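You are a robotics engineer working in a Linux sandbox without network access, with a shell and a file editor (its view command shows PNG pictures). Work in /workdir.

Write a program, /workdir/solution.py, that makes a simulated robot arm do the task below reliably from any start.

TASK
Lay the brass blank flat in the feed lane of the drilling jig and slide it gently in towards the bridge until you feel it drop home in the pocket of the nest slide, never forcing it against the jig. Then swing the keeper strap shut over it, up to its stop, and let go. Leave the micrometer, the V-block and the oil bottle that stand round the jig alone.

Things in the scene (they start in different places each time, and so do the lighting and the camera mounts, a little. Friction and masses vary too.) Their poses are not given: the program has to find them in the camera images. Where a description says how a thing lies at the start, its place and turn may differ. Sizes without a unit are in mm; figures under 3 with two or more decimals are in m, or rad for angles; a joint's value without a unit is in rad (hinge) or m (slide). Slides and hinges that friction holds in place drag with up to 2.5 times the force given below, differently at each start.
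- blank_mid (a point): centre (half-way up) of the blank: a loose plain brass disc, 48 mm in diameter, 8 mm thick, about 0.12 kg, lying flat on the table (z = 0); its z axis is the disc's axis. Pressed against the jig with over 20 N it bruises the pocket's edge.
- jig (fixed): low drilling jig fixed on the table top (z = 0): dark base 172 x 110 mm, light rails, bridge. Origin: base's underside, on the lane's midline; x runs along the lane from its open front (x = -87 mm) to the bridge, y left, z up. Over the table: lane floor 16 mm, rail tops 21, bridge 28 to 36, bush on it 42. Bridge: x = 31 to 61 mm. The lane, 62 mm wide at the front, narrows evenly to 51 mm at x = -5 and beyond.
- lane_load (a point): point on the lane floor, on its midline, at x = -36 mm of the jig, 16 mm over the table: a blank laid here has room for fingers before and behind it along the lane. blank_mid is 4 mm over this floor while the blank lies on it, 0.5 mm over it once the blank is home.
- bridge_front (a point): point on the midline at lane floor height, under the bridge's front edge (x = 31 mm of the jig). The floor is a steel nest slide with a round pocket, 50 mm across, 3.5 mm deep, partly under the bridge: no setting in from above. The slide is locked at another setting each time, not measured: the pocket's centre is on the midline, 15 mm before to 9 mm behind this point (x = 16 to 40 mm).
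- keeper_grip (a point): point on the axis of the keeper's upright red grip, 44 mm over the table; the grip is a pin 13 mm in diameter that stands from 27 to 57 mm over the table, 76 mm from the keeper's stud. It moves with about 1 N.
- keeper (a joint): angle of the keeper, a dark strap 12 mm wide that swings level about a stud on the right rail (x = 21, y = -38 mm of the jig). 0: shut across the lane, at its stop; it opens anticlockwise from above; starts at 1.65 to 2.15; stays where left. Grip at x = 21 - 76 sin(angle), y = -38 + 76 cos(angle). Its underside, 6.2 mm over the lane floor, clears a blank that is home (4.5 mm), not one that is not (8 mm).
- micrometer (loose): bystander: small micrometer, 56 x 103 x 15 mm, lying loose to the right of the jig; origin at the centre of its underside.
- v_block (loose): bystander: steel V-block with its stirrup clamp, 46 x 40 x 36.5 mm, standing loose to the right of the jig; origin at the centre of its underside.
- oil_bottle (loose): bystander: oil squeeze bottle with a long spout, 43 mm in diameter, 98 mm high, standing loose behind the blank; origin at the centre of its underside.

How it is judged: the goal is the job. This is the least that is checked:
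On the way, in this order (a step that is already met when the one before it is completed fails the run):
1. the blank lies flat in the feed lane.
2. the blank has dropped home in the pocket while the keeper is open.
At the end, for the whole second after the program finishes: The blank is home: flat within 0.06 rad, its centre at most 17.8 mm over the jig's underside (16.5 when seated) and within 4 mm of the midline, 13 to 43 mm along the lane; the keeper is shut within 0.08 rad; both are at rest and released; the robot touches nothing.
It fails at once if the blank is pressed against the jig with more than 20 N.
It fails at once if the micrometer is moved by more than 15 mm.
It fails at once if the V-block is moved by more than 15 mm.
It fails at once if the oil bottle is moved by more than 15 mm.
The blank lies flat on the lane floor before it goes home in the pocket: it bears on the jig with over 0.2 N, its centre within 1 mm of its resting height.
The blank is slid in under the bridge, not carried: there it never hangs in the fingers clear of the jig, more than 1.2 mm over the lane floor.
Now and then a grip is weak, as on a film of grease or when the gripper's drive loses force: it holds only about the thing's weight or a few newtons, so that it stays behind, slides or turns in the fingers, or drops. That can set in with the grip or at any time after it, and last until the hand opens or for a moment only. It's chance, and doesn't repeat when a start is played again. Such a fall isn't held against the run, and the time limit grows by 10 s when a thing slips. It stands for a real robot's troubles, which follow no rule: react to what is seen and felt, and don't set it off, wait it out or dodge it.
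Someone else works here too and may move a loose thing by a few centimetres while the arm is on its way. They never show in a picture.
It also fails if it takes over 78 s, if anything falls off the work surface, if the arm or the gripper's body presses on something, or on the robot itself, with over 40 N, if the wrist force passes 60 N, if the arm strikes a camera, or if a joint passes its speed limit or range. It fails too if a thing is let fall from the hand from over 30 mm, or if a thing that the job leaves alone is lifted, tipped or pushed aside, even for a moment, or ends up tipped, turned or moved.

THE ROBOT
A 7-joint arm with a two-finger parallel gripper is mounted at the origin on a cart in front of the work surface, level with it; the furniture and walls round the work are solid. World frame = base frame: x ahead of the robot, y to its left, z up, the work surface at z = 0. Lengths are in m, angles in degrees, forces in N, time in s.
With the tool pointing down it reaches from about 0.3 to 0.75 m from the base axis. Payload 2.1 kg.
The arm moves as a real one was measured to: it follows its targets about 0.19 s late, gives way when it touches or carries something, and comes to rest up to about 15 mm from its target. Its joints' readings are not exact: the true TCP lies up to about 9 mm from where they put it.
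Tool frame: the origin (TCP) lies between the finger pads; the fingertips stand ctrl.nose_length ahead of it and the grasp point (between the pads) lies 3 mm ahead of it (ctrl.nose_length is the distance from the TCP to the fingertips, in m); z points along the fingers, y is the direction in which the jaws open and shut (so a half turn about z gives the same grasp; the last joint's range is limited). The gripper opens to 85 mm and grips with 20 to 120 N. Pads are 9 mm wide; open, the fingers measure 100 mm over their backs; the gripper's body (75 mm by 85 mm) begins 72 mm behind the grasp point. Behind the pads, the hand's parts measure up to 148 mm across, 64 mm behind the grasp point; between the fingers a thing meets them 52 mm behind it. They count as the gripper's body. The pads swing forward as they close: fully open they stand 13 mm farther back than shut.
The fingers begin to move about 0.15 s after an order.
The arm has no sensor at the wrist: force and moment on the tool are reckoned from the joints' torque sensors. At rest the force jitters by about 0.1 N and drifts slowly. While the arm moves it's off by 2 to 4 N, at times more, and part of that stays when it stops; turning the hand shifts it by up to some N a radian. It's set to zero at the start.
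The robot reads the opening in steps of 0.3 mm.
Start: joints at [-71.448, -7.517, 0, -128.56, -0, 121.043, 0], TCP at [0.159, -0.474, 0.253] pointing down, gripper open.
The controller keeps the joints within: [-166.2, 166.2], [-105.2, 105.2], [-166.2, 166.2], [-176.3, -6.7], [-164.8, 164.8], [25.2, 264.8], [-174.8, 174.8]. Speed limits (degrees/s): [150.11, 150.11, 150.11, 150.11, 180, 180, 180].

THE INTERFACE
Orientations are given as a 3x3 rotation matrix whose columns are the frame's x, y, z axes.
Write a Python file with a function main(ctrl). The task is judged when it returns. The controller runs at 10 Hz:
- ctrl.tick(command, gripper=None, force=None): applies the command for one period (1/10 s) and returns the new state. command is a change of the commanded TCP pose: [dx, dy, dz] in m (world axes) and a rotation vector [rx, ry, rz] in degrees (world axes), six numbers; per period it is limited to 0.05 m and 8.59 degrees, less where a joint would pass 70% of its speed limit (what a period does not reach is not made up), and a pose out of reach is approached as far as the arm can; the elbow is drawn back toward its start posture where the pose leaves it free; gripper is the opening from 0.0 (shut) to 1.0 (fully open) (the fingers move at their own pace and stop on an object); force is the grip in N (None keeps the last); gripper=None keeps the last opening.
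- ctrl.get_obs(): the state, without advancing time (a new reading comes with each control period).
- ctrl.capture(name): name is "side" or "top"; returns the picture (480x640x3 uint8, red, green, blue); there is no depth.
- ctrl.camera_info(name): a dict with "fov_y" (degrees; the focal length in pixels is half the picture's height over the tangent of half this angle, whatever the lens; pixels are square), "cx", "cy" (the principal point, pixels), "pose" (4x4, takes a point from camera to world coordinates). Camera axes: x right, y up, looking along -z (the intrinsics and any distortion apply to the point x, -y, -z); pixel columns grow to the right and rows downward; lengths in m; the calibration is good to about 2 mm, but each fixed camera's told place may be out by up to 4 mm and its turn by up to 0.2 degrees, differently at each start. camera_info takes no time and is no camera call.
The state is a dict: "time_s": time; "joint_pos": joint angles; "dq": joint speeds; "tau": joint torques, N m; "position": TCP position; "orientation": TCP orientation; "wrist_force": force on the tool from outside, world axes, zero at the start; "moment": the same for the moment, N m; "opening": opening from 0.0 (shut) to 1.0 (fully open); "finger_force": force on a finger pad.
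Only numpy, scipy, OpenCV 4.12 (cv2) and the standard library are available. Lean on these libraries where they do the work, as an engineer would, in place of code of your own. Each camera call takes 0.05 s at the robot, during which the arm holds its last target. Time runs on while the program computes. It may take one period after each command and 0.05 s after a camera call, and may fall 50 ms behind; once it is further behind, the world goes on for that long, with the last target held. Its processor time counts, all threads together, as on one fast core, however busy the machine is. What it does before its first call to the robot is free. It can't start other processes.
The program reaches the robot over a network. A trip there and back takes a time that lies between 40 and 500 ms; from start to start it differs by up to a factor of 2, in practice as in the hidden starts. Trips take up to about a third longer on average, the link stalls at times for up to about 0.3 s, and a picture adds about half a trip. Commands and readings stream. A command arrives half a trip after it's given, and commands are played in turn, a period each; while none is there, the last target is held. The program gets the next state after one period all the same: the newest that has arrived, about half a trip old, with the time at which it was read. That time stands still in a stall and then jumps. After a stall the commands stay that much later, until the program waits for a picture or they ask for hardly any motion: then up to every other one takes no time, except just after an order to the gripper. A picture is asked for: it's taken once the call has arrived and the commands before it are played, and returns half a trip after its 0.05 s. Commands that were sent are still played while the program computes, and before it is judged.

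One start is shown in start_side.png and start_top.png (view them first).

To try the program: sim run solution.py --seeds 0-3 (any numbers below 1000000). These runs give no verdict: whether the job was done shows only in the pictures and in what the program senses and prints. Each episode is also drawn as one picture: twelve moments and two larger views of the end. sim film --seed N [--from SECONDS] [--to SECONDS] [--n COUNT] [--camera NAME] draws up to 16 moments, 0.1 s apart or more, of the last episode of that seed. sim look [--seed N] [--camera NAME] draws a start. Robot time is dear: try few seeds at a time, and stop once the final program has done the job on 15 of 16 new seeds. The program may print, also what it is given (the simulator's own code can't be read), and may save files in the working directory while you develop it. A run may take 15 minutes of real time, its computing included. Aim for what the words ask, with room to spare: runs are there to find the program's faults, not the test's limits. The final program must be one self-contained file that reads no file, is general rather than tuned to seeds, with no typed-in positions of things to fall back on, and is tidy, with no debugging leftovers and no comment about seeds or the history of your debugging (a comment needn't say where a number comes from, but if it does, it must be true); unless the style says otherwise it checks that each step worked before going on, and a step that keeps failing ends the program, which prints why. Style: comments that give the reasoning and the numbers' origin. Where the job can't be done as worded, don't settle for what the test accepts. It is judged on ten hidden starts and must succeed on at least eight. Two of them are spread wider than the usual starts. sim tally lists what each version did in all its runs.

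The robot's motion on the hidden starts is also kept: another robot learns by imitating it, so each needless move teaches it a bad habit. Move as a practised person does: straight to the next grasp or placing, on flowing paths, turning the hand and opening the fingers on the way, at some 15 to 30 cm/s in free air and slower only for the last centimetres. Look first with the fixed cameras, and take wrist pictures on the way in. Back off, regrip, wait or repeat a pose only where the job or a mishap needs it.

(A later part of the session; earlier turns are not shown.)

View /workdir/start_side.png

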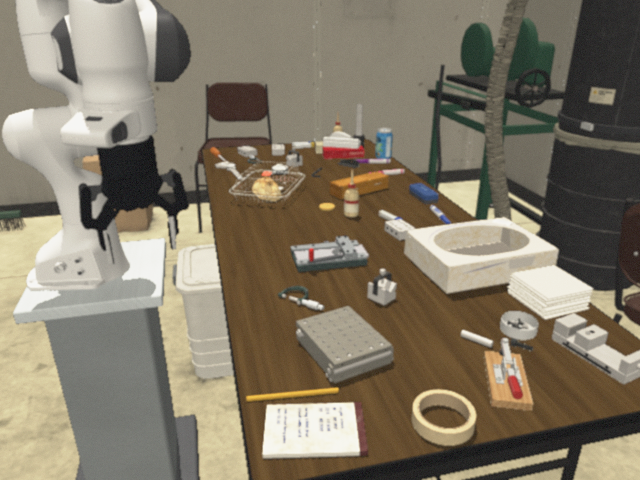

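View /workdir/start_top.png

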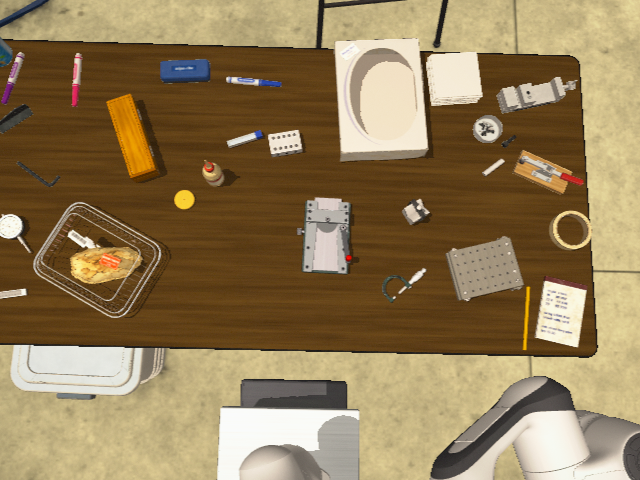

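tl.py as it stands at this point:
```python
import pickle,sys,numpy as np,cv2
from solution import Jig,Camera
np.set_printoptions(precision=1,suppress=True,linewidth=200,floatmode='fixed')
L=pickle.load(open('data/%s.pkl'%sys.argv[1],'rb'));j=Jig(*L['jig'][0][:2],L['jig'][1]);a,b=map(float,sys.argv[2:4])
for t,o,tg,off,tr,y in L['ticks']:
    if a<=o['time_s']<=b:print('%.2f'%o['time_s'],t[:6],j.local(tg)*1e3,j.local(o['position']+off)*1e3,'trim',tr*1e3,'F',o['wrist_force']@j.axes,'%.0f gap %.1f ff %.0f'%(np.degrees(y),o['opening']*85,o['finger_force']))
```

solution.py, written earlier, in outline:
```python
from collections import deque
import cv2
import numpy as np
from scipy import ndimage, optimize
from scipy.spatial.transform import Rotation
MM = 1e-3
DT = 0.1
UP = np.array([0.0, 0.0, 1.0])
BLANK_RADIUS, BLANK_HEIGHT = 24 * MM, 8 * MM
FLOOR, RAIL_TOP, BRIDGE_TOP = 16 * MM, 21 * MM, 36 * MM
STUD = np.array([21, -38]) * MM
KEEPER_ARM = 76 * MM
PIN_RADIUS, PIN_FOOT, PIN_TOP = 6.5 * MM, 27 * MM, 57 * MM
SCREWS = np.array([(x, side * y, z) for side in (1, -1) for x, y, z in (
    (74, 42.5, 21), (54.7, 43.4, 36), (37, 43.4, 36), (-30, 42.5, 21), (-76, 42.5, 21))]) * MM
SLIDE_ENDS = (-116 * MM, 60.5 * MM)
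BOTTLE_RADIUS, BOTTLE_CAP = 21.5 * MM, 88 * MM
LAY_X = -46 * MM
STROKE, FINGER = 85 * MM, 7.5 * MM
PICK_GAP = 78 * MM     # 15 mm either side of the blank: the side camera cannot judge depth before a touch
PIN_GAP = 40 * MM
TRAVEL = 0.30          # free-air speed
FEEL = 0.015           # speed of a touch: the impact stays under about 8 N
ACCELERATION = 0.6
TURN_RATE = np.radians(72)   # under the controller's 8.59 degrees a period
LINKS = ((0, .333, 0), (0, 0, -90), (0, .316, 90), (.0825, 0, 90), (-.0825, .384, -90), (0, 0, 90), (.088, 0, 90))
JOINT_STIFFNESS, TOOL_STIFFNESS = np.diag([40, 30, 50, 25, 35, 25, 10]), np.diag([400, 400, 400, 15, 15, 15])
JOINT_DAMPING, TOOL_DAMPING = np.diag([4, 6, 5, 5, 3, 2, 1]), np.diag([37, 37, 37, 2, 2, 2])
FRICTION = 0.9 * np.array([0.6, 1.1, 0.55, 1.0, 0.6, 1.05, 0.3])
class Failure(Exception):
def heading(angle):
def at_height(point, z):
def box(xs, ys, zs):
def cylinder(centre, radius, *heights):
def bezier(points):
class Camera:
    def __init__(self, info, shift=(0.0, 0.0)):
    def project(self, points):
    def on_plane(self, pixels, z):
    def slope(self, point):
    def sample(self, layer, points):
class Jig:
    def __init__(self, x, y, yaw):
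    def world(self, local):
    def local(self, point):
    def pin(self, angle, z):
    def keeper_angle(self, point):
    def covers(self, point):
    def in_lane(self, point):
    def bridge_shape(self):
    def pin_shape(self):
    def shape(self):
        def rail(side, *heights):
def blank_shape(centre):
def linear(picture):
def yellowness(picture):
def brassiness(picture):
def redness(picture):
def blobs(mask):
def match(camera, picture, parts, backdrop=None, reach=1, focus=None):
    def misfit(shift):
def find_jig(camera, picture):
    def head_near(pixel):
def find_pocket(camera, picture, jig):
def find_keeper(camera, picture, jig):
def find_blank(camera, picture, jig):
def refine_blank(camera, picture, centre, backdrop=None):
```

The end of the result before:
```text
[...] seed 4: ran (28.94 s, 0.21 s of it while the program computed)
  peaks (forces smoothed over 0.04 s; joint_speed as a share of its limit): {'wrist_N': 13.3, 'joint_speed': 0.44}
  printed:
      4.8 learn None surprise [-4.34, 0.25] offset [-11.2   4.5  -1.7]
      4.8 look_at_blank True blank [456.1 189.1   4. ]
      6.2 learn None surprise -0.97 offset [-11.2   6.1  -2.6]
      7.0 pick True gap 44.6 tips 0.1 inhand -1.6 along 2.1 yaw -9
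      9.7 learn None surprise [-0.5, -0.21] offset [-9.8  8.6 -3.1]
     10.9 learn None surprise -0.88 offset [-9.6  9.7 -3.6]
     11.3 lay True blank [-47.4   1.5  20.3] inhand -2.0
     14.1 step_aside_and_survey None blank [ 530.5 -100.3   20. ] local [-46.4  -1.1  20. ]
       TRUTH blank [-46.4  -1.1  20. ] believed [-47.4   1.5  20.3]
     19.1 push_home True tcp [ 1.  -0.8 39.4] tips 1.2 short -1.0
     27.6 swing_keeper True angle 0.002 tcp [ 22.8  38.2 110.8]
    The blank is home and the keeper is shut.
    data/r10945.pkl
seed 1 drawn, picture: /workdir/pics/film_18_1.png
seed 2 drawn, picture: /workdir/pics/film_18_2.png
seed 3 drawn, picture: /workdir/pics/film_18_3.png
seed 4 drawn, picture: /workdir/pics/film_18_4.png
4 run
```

```bash
cd /workdir; cat > held.py <<'E'
import pickle,sys,glob,dbg
from solution import *
import solution as S
np.set_printoptions(precision=2,suppress=True,linewidth=200)
def load(f):
    L=pickle.load(open('data/%s.pkl'%f,'rb'))
    class C:
        nose_length=.022
        def camera_info(s,n):return L['info'][n]
        def capture(s,n):return L['pics'][n=='side'][1]
        def get_obs(s):return L['pics'][1][2]
    J=Job(C());ev=L['jobs'];i=[k for k,e in enumerate(ev) if e[0]=='lay'][-1];tl=ev[i][1]
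    truth=ev[i+1][2]['blank'];pic=[p for p in L['pics'] if p[0]=='side' and p[2]['time_s']<tl][-1]
    tk=[t for t in L['ticks'] if t[0]=='feel' and t[1]['time_s']<tl][-1][1]
    c=truth+pic[2]['position']-tk['position']
    pk=[e for e in ev if e[0]=='pick'][-1][2];J.arm.errors=pk['errors'];J.arm.read(pic[2]);J.hang=pk['hang']
    return J,pic[1],c,L
if __name__=='__main__':
  t=[]
  for f in sys.argv[1:]:
    J,im,c,L=load(f);side=J.side_at_jig
    print(f,'prior err',(J.held_blank()-c)*1e3,'brass',S.match(side,brassiness(im),blank_shape(c)[:1],brassiness(J.backdrop),3),'rgb',S.match(side,im,blank_shape(c),J.backdrop,3),'Y',S.match(side,yellowness(im),blank_shape(c),yellowness(J.backdrop),3))
    u,v=side.project(c).round().astype(int);z=12
    def crop(a):
        r=cv2.resize(a[v-18:v+18,u-25:u+25],None,fx=z,fy=z,interpolation=cv2.INTER_NEAREST).copy()
        for p in blank_shape(c):cv2.polylines(r,[cv2.convexHull(((side.project(p)-(u-25,v-18)+.5)*z).astype(np.int32))],True,(0,0,255))
        return r
    t+=[crop(im),crop(np.dstack([brassiness(im)*255]*3).astype(np.uint8)),crop(J.backdrop)]
  dbg.save(t,3)
E
python3 held.py r93145 r38332 r93162 r10945
```

View /workdir/pics/z.png

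```text
r93145 prior err [ 0.64  0.73 -0.1 ] brass [ 0.44 -0.18] rgb [-1.63 -1.69] Y [1.19 1.51]
r38332 prior err [-3.15 -4.28  0.54] brass [-0.47 -0.99] rgb [-0.33 -0.01] Y [-0.48 -0.55]
r93162 prior err [-2.53  7.24  1.49] brass [-0.65 -1.35] rgb [-0.9   0.44] Y [-0.7  -1.06]
r10945 prior err [0.22 0.64 0.72] brass [-0.51 -0.61] rgb [-0.46 -0.26] Y [-0.46 -0.5 ]
```

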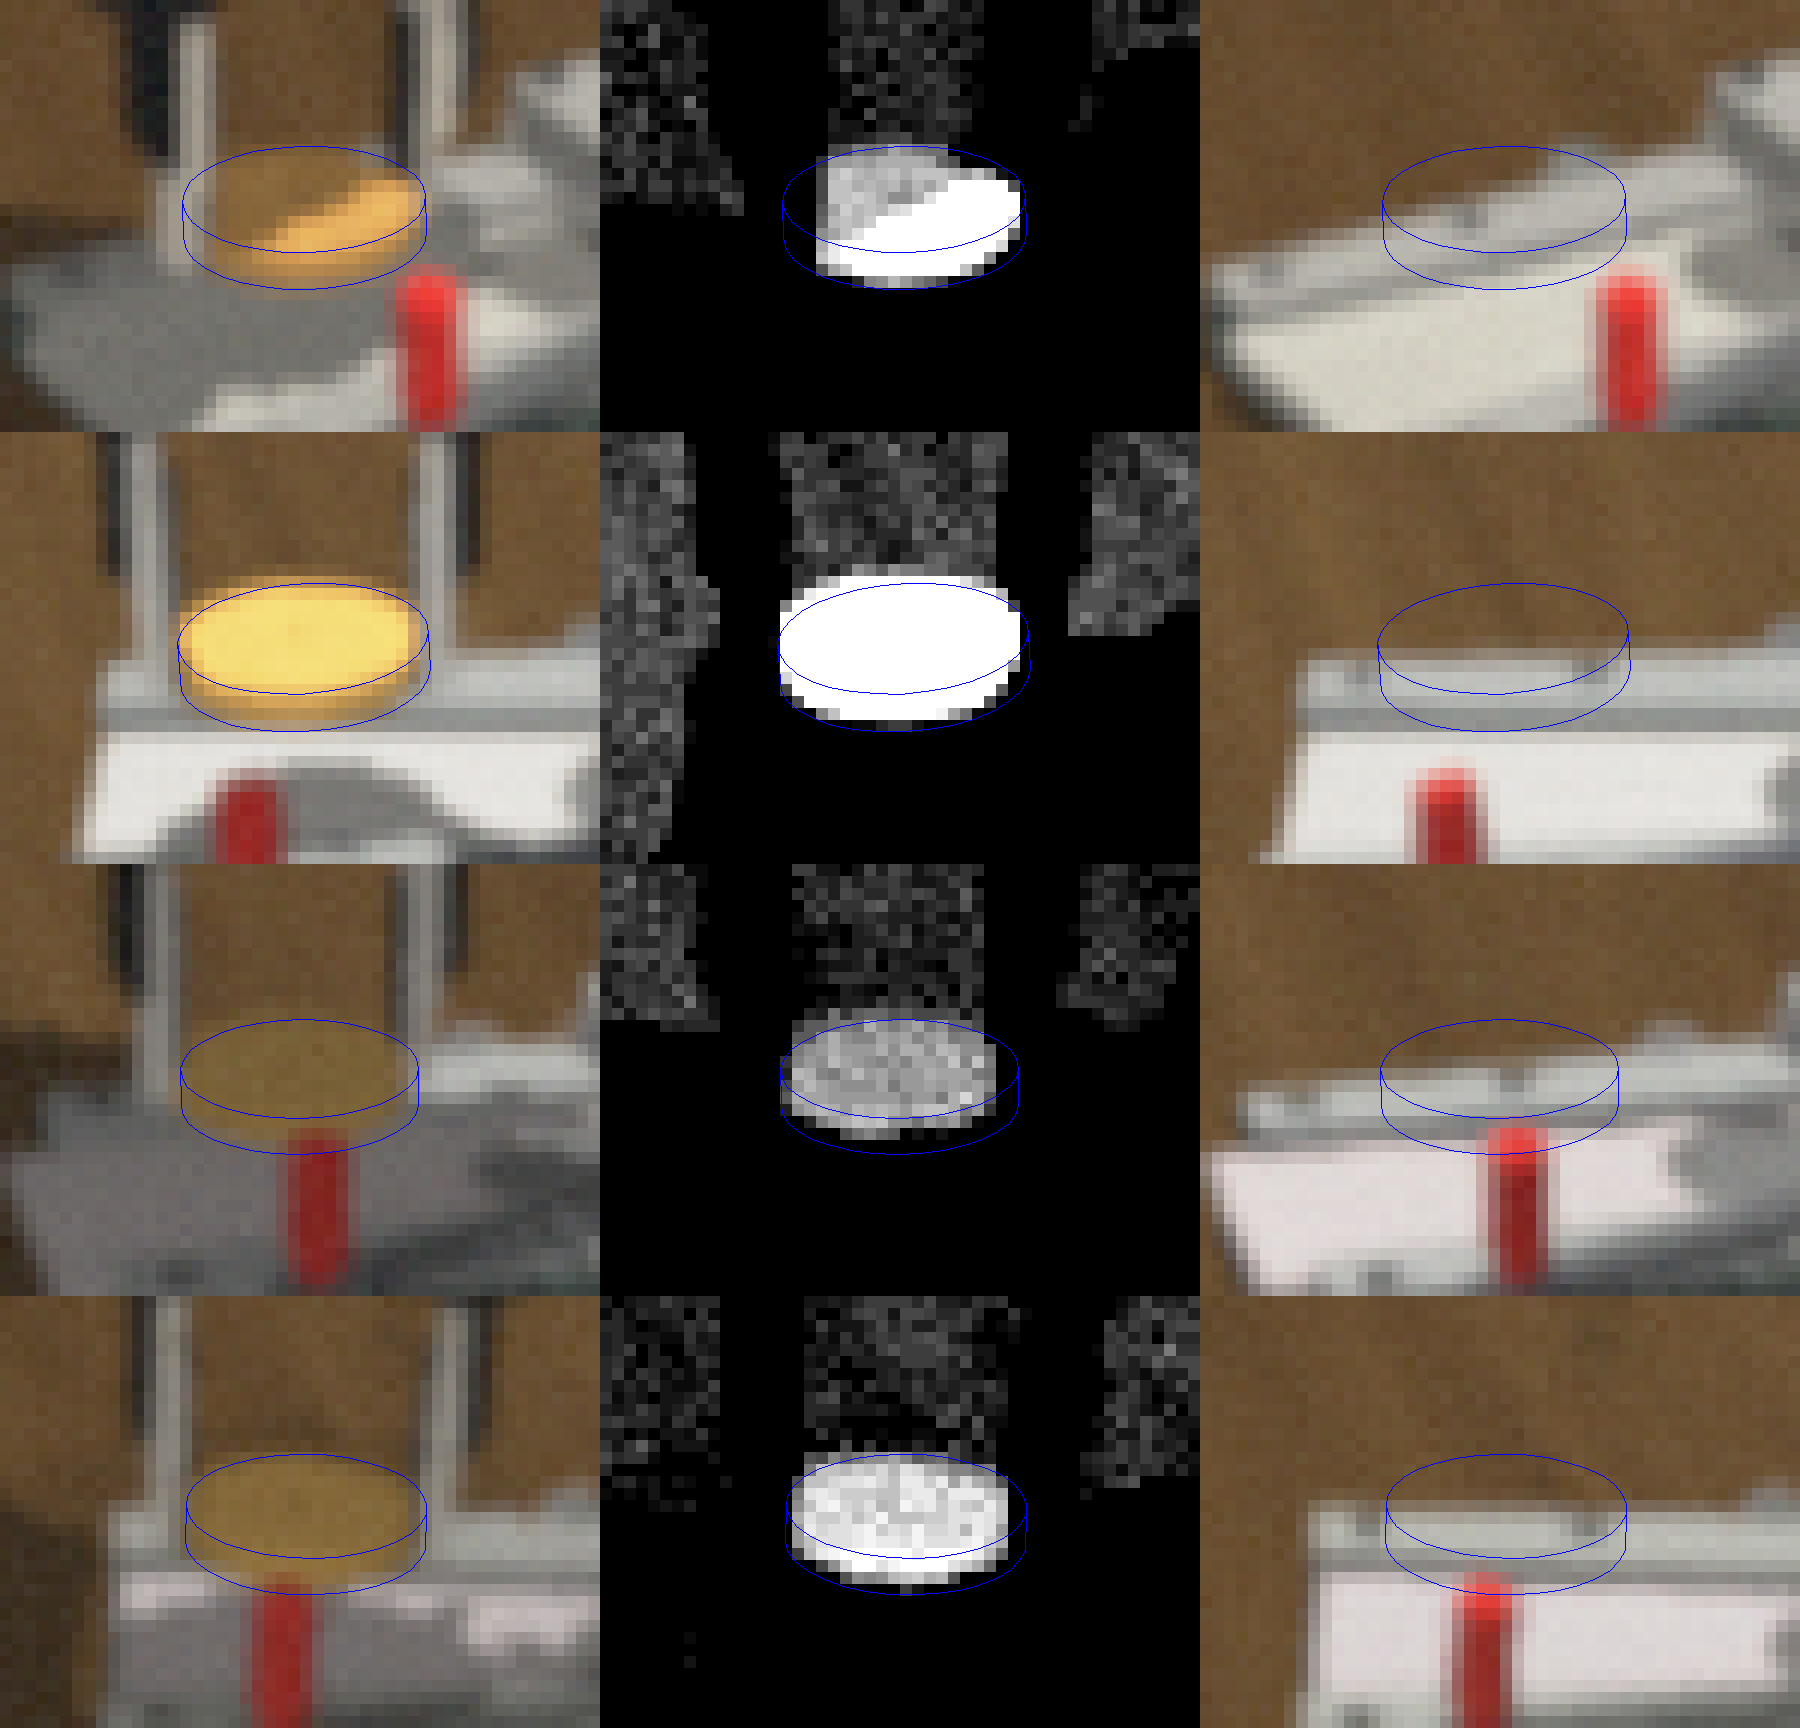

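```bash
cd /workdir; cat > h2.py <<'E'
from held import *
t=[]
for f in sys.argv[1:]:
    J,im,c,L=load(f);side=J.side_at_jig;a=J.arm
    parts,foc=a.shape(side.place);hb=J.held_blank();n=len(parts)//2
    parts=parts[:n]+blank_shape(hb)+parts[n:]
    s=S.match(side,linear(im[...,2]),parts,J.first_view[...,2],4,foc);t.append(dbg.tile(-1,5))
    s2=S.match(side,im[...,2],parts,J.backdrop[...,2],4,foc);t.append(dbg.tile(-1,5))
    tr=side.project(c)-side.project(hb)
    print(f,'fingers lin',s,'srgb',s2,'truth blank',tr,'z err',(hb-c)[2]*1e3,'inhand',a.errors[9]*1e3,'tilt',np.degrees(a.axes[:2,2]))
    pic=L['pics'][2];e=[e for e in L['jobs'] if e[0]=='look_at_blank'][0][2];sd=J.side_at_table;u,v=sd.project(e['blank']).round().astype(int);z=10
    r=cv2.resize(pic[1][v-30:v+12,u-25:u+25],None,fx=z,fy=z,interpolation=cv2.INTER_NEAREST).copy();a.errors=e['errors'];a.read(pic[2])
    for p in blank_shape(e['blank'])+a.shape(sd.place)[0]:cv2.polylines(r,[cv2.convexHull(((sd.project(p)-(u-25,v-30)+.5)*z).astype(np.int32))],True,(0,0,255))
    t.append(r)
dbg.save(t,3)
E
python3 h2.py r93145 r38332 r93162 r10945; python3 tl.py r93162 5 11.5 | cut -c1-150
```

View /workdir/pics/z.png

```text
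r93145 fingers lin [-0.68  1.24] srgb [-0.75  0.53] truth blank [-0.19  0.12] z err -0.10295760702316165 inhand -0.9286630464106068 tilt [-0.55 -0.15]
r38332 fingers lin [ 0.63 -1.03] srgb [ 0.58 -1.01] truth blank [ 1.05 -0.76] z err 0.538581005286344 inhand -1.185957836174269 tilt [-0.78 -0.05]
r93162 fingers lin [0.49 1.59] srgb [0.29 1.29] truth blank [1.53 1.69] z err 1.493043663889214 inhand -1.0523807255374875 tilt [-0.7   0.18]
r10945 fingers lin [-0.51  0.21] srgb [-0.5  -0.44] truth blank [-0.03  0.39] z err 0.7214361944672052 inhand -1.6075395600839364 tilt [-1.13 -0.23]
5.02 pick [-92.0 306.4  26.3] [-90.6 299.1  46.9] trim [0.4 1.1 0.8] F [-0.5 -1.1 -1.4] -5 gap 78.2 ff 0
5.11 pick [-92.0 306.4  22.8] [-93.0 303.7  39.9] trim [0.4 1.1 0.9] F [-0.5 -0.8 -0.2] -5 gap 78.2 ff 0
5.22 pick [-92.0 306.4  20.3] [-94.4 305.4  31.7] trim [0.5 1.1 0.9] F [-1.2  0.3 -2.1] -5 gap 78.2 ff 0
5.32 pick [-92.0 306.4  19.2] [-94.6 305.2  25.4] trim [0.5 1.2 0.9] F [-0.6 -0.3 -0.0] -5 gap 78.2 ff 0
5.42 feel [-92.0 306.4  17.7] [-94.2 304.6  20.9] trim [0.6 1.2 0.9] F [-0.9 -1.3 -1.0] -5 gap 78.2 ff 0
5.52 feel [-92.0 306.4  16.2] [-93.9 304.3  18.0] trim [0.7 1.3 0.9] F [-0.3 -0.7 -1.3] -5 gap 78.2 ff 0
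5.62 feel [-92.0 306.4  14.7] [-93.6 304.4  16.3] trim [0.9 1.5 0.9] F [ 0.0 -0.7 -1.3] -5 gap 78.2 ff 0
5.72 feel [-92.0 306.4  13.2] [-93.3 304.5  15.2] trim [1.0 1.7 0.9] F [ 0.4 -0.3 -0.6] -5 gap 78.2 ff 0
5.82 feel [-92.0 306.4  11.7] [-93.0 304.6  14.2] trim [1.2 1.9 0.9] F [ 0.6 -0.8  0.1] -5 gap 78.2 ff 0
5.91 feel [-92.0 306.4  10.2] [-92.8 304.6  13.1] trim [1.3 2.2 0.9] F [-0.8 -0.6 -1.5] -5 gap 78.2 ff 0
6.02 feel [-92.0 306.4   8.7] [-92.5 304.9  12.1] trim [1.4 2.4 0.9] F [-4.4 -3.7  9.3] -5 gap 78.2 ff 5
6.12 move_f [-91.9 307.5  15.0] [-92.5 305.9  11.4] trim [1.4 2.4 0.9] F [-5.8 -2.4 10.0] -5 gap 78.2 ff 5
6.22 move_f [-91.9 307.5  18.8] [-92.3 306.0  11.6] trim [1.4 2.4 0.9] F [-5.1 -3.1  7.7] -5 gap 78.2 ff 4
6.32 move_f [-91.9 307.5  18.8] [-92.0 308.8  13.9] trim [1.4 2.4 0.9] F [-0.6  1.4 -1.6] -5 gap 70.8 ff 0
6.42 move_f [-91.9 307.5  18.8] [-92.0 311.5  17.7] trim [1.4 2.4 0.9] F [-1.5 -1.2 -1.3] -5 gap 56.0 ff 1
6.52 move_f [-91.9 307.5  18.8] [-91.1 311.4  20.1] trim [1.4 2.4 0.9] F [-1.7  0.3 -2.3] -5 gap 44.6 ff 43
6.62 move_f [-91.9 307.5  18.8] [-90.6 309.6  20.4] trim [1.4 2.4 0.9] F [-0.6  1.1 -1.2] -5 gap 44.6 ff 43
6.72 lay [-91.9 307.5  24.8] [-90.9 308.0  19.7] trim [1.3 2.2 0.7] F [-1.1  1.4  0.8] -5 gap 44.6 ff 43
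6.82 lay [-91.9 307.1  36.8] [-91.0 307.9  19.8] trim [1.2 2.2 0.7] F [-1.5  0.7  0.1] -5 gap 44.6 ff 43
6.92 lay [-91.3 303.4  54.3] [-91.6 307.7  20.2] trim [1.2 2.2 0.7] F [-1.9  0.7 -2.4] -5 gap 44.6 ff 43
7.02 lay [-88.8 286.2  69.8] [-92.1 307.5  23.5] trim [1.2 2.2 0.7] F [-2.1 -0.8 -3.2] -7 gap 44.6 ff 43
7.12 lay [-85.0 261.0  76.3] [-91.3 306.0  32.4] trim [1.2 2.2 0.7] F [-1.0 -1.0 -5.3] -14 gap 44.6 ff 43
7.22 lay [-81.2 235.0  78.9] [-89.1 300.6  47.0] trim [1.2 2.2 0.7] F [-0.5  1.8 -4.9] -21 gap 44.6 ff 43
7.32 lay [-77.3 209.0  80.0] [-85.3 287.0  63.3] trim [1.2 2.2 0.7] F [-2.0  1.9 -3.0] -28 gap 44.6 ff 43
7.42 lay [-73.4 183.0  80.3] [-80.8 265.2  75.8] trim [1.1 2.2 0.7] F [-1.6  1.0 -2.4] -36 gap 44.6 ff 43
7.52 lay [-69.5 156.9  80.1] [-76.7 238.4  82.4] trim [1.1 2.2 0.7] F [-1.0 -0.3 -3.1] -43 gap 44.6 ff 43
7.62 lay [-65.6 130.8  79.5] [-75.2 215.0  83.9] trim [1.1 2.2 0.7] F [-1.1  1.2 -2.7] -50 gap 44.6 ff 43
7.72 lay [-61.8 104.8  78.6] [-75.2 193.2  82.2] trim [1.1 2.2 0.7] F [-0.7  1.0 -2.5] -57 gap 44.6 ff 43
7.82 lay [-57.9  78.8  77.4] [-73.8 169.4  79.9] trim [1.1 2.2 0.7] F [-0.8  0.8 -2.3] -64 gap 44.6 ff 43
7.92 lay [-54.4  55.5  75.8] [-70.8 144.3  78.2] trim [1.1 2.2 0.7] F [-0.3 -0.1 -2.8] -71 gap 44.6 ff 43
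8.02 lay [-51.8  38.1  74.3] [-67.3 119.0  77.7] trim [1.1 2.2 0.7] F [ 0.0 -0.6 -1.4] -76 gap 44.6 ff 43
8.12 lay [-50.0  25.5  72.8] [-64.4  93.9  77.9] trim [1.1 2.2 0.7] F [-0.5 -0.3 -2.3] -79 gap 44.6 ff 43
8.22 lay [-48.6  16.4  71.4] [-63.1  70.3  77.5] trim [1.2 2.2 0.7] F [-0.5  0.4 -3.1] -82 gap 44.6 ff 43
8.32 lay [-47.6  10.0  70.1] [-61.3  50.4  75.2] trim [1.2 2.2 0.7] F [-1.3 -1.4 -2.1] -84 gap 44.6 ff 43
8.42 lay [-47.0   5.3  68.8] [-56.7  35.4  72.4] trim [1.2 2.2 0.7] F [-1.1 -1.2 -3.4] -85 gap 44.6 ff 43
8.52 lay [-46.5   2.1  67.6] [-52.5  24.4  69.3] trim [1.2 2.3 0.7] F [ 0.3  0.2 -4.0] -86 gap 44.6 ff 43
8.62 lay [-46.2   0.1  66.2] [-50.1  16.4  66.4] trim [1.2 2.3 0.7] F [-0.2  0.1 -2.8] -87 gap 44.6 ff 43
8.72 lay [-46.0  -0.9  64.8] [-49.1  10.2  64.1] trim [1.3 2.2 0.8] F [-0.5  0.4 -2.1] -87 gap 44.6 ff 43
8.82 lay [-46.0  -1.1  64.4] [-48.8   5.6  62.6] trim [1.3 2.2 0.9] F [-0.0 -0.1 -2.9] -87 gap 44.6 ff 43
8.92 settle [-46.0  -1.1  64.4] [-48.5   2.6  61.5] trim [1.4 2.1 1.0] F [-0.9  0.6 -2.6] -87 gap 44.6 ff 43
9.02 settle [-46.0  -1.1  64.4] [-48.4   0.8  60.7] trim [1.6 1.9 1.3] F [ 0.1  0.4 -2.6] -87 gap 44.6 ff 43
9.35 lay [-45.7  -1.1  58.5] [-44.2  -1.8  61.8] trim [1.6 1.8 1.7] F [-1.9 -0.0 -2.8] -87 gap 44.6 ff 43
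9.45 lay [-45.9  -0.5  52.9] [-44.2  -1.8  61.8] trim [1.5 1.7 1.8] F [-2.1 -0.3 -2.9] -87 gap 44.6 ff 43
9.55 lay [-46.0  -0.3  48.7] [-44.6  -1.8  60.9] trim [1.5 1.7 1.8] F [-0.5 -0.5 -1.4] -87 gap 44.6 ff 43
9.65 lay [-46.0  -0.3  45.7] [-46.1  -1.4  57.2] trim [1.4 1.7 1.9] F [ 0.0 -0.8 -2.2] -87 gap 44.6 ff 43
9.75 lay [-46.0  -0.2  43.6] [-48.1  -0.8  51.8] trim [1.4 1.7 1.9] F [ 0.2 -1.6 -1.5] -87 gap 44.6 ff 43
9.85 lay [-46.0  -0.2  43.4] [-49.2  -0.4  46.6] trim [1.6 1.8 1.9] F [-0.6 -0.6 -2.6] -87 gap 44.6 ff 43
9.95 feel [-46.0  -0.2  41.9] [-49.9  -0.2  42.6] trim [1.8 1.8 1.9] F [ 0.5 -0.7 -0.4] -87 gap 44.6 ff 43
10.05 feel [-46.0  -0.2  40.4] [-50.3  -0.2  40.0] trim [2.0 1.8 1.9] F [-0.5  0.1 -0.3] -87 gap 44.6 ff 43
10.15 feel [-46.0  -0.2  38.9] [-49.0  -0.2  39.7] trim [2.2 1.8 2.1] F [-0.7 -0.6  0.5] -87 gap 44.6 ff 43
10.25 feel [-46.0  -0.2  37.4] [-47.6  -0.3  39.9] trim [2.2 1.8 2.1] F [-1.0 -1.6 -0.7] -87 gap 44.6 ff 43
10.35 feel [-46.0  -0.2  35.9] [-47.1  -0.2  39.5] trim [2.2 1.8 2.1] F [-1.5 -1.5 -0.2] -87 gap 44.6 ff 43
10.45 feel [-46.0  -0.2  34.4] [-46.7  -0.1  38.8] trim [2.2 1.8 2.1] F [-2.5 -0.5  0.7] -87 gap 44.6 ff 43
10.55 feel [-46.0  -0.2  32.9] [-46.4  -0.0  38.3] trim [2.3 1.8 2.1] F [-2.3 -0.2  1.7] -87 gap 44.6 ff 43
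10.65 feel [-46.0  -0.2  31.4] [-46.1   0.1  37.9] trim [2.3 1.8 2.1] F [-2.7  0.1  3.4] -87 gap 44.6 ff 44
10.75 move_f [-45.6   1.4  37.1] [-45.2   1.8  37.1] trim [2.3 1.8 2.1] F [-2.1 -0.5  3.7] -87 gap 44.6 ff 44
10.85 move_f [-45.6   1.4  37.1] [-44.8   1.9  37.1] trim [2.3 1.8 2.1] F [-2.3 -0.3  3.8] -87 gap 44.6 ff 44
10.95 move_f [-45.6   1.4  37.1] [-44.7   1.9  37.1] trim [2.3 1.8 2.1] F [-1.5 -0.7 -1.5] -87 gap 51.7 ff 0
11.05 move_f [-45.6   1.4  37.1] [-44.8   1.9  37.1] trim [2.3 1.8 2.1] F [-1.0 -0.9 -1.1] -87 gap 58.0 ff 0
11.15 step_a [-45.6   1.4  43.1] [-44.9   1.9  37.0] trim [2.2 1.7 2.1] F [-0.8 -1.2 -1.3] -87 gap 58.0 ff 0
11.25 step_a [-45.7   1.4  55.1] [-45.2   1.9  36.9] trim [2.1 1.7 2.1] F [-1.1 -1.0 -1.8] -87 gap 58.0 ff 0
11.35 step_a [-45.8   1.1  73.1] [-44.8   2.1  38.1] trim [2.1 1.7 2.1] F [-0.9 -0.4 -3.1] -87 gap 58.0 ff 0
11.45 step_a [-46.7  -0.5  97.0] [-44.4   2.2  43.0] trim [2.1 1.7 2.1] F [-0.7  0.2 -4.1] -87 gap 58.0 ff 0
```

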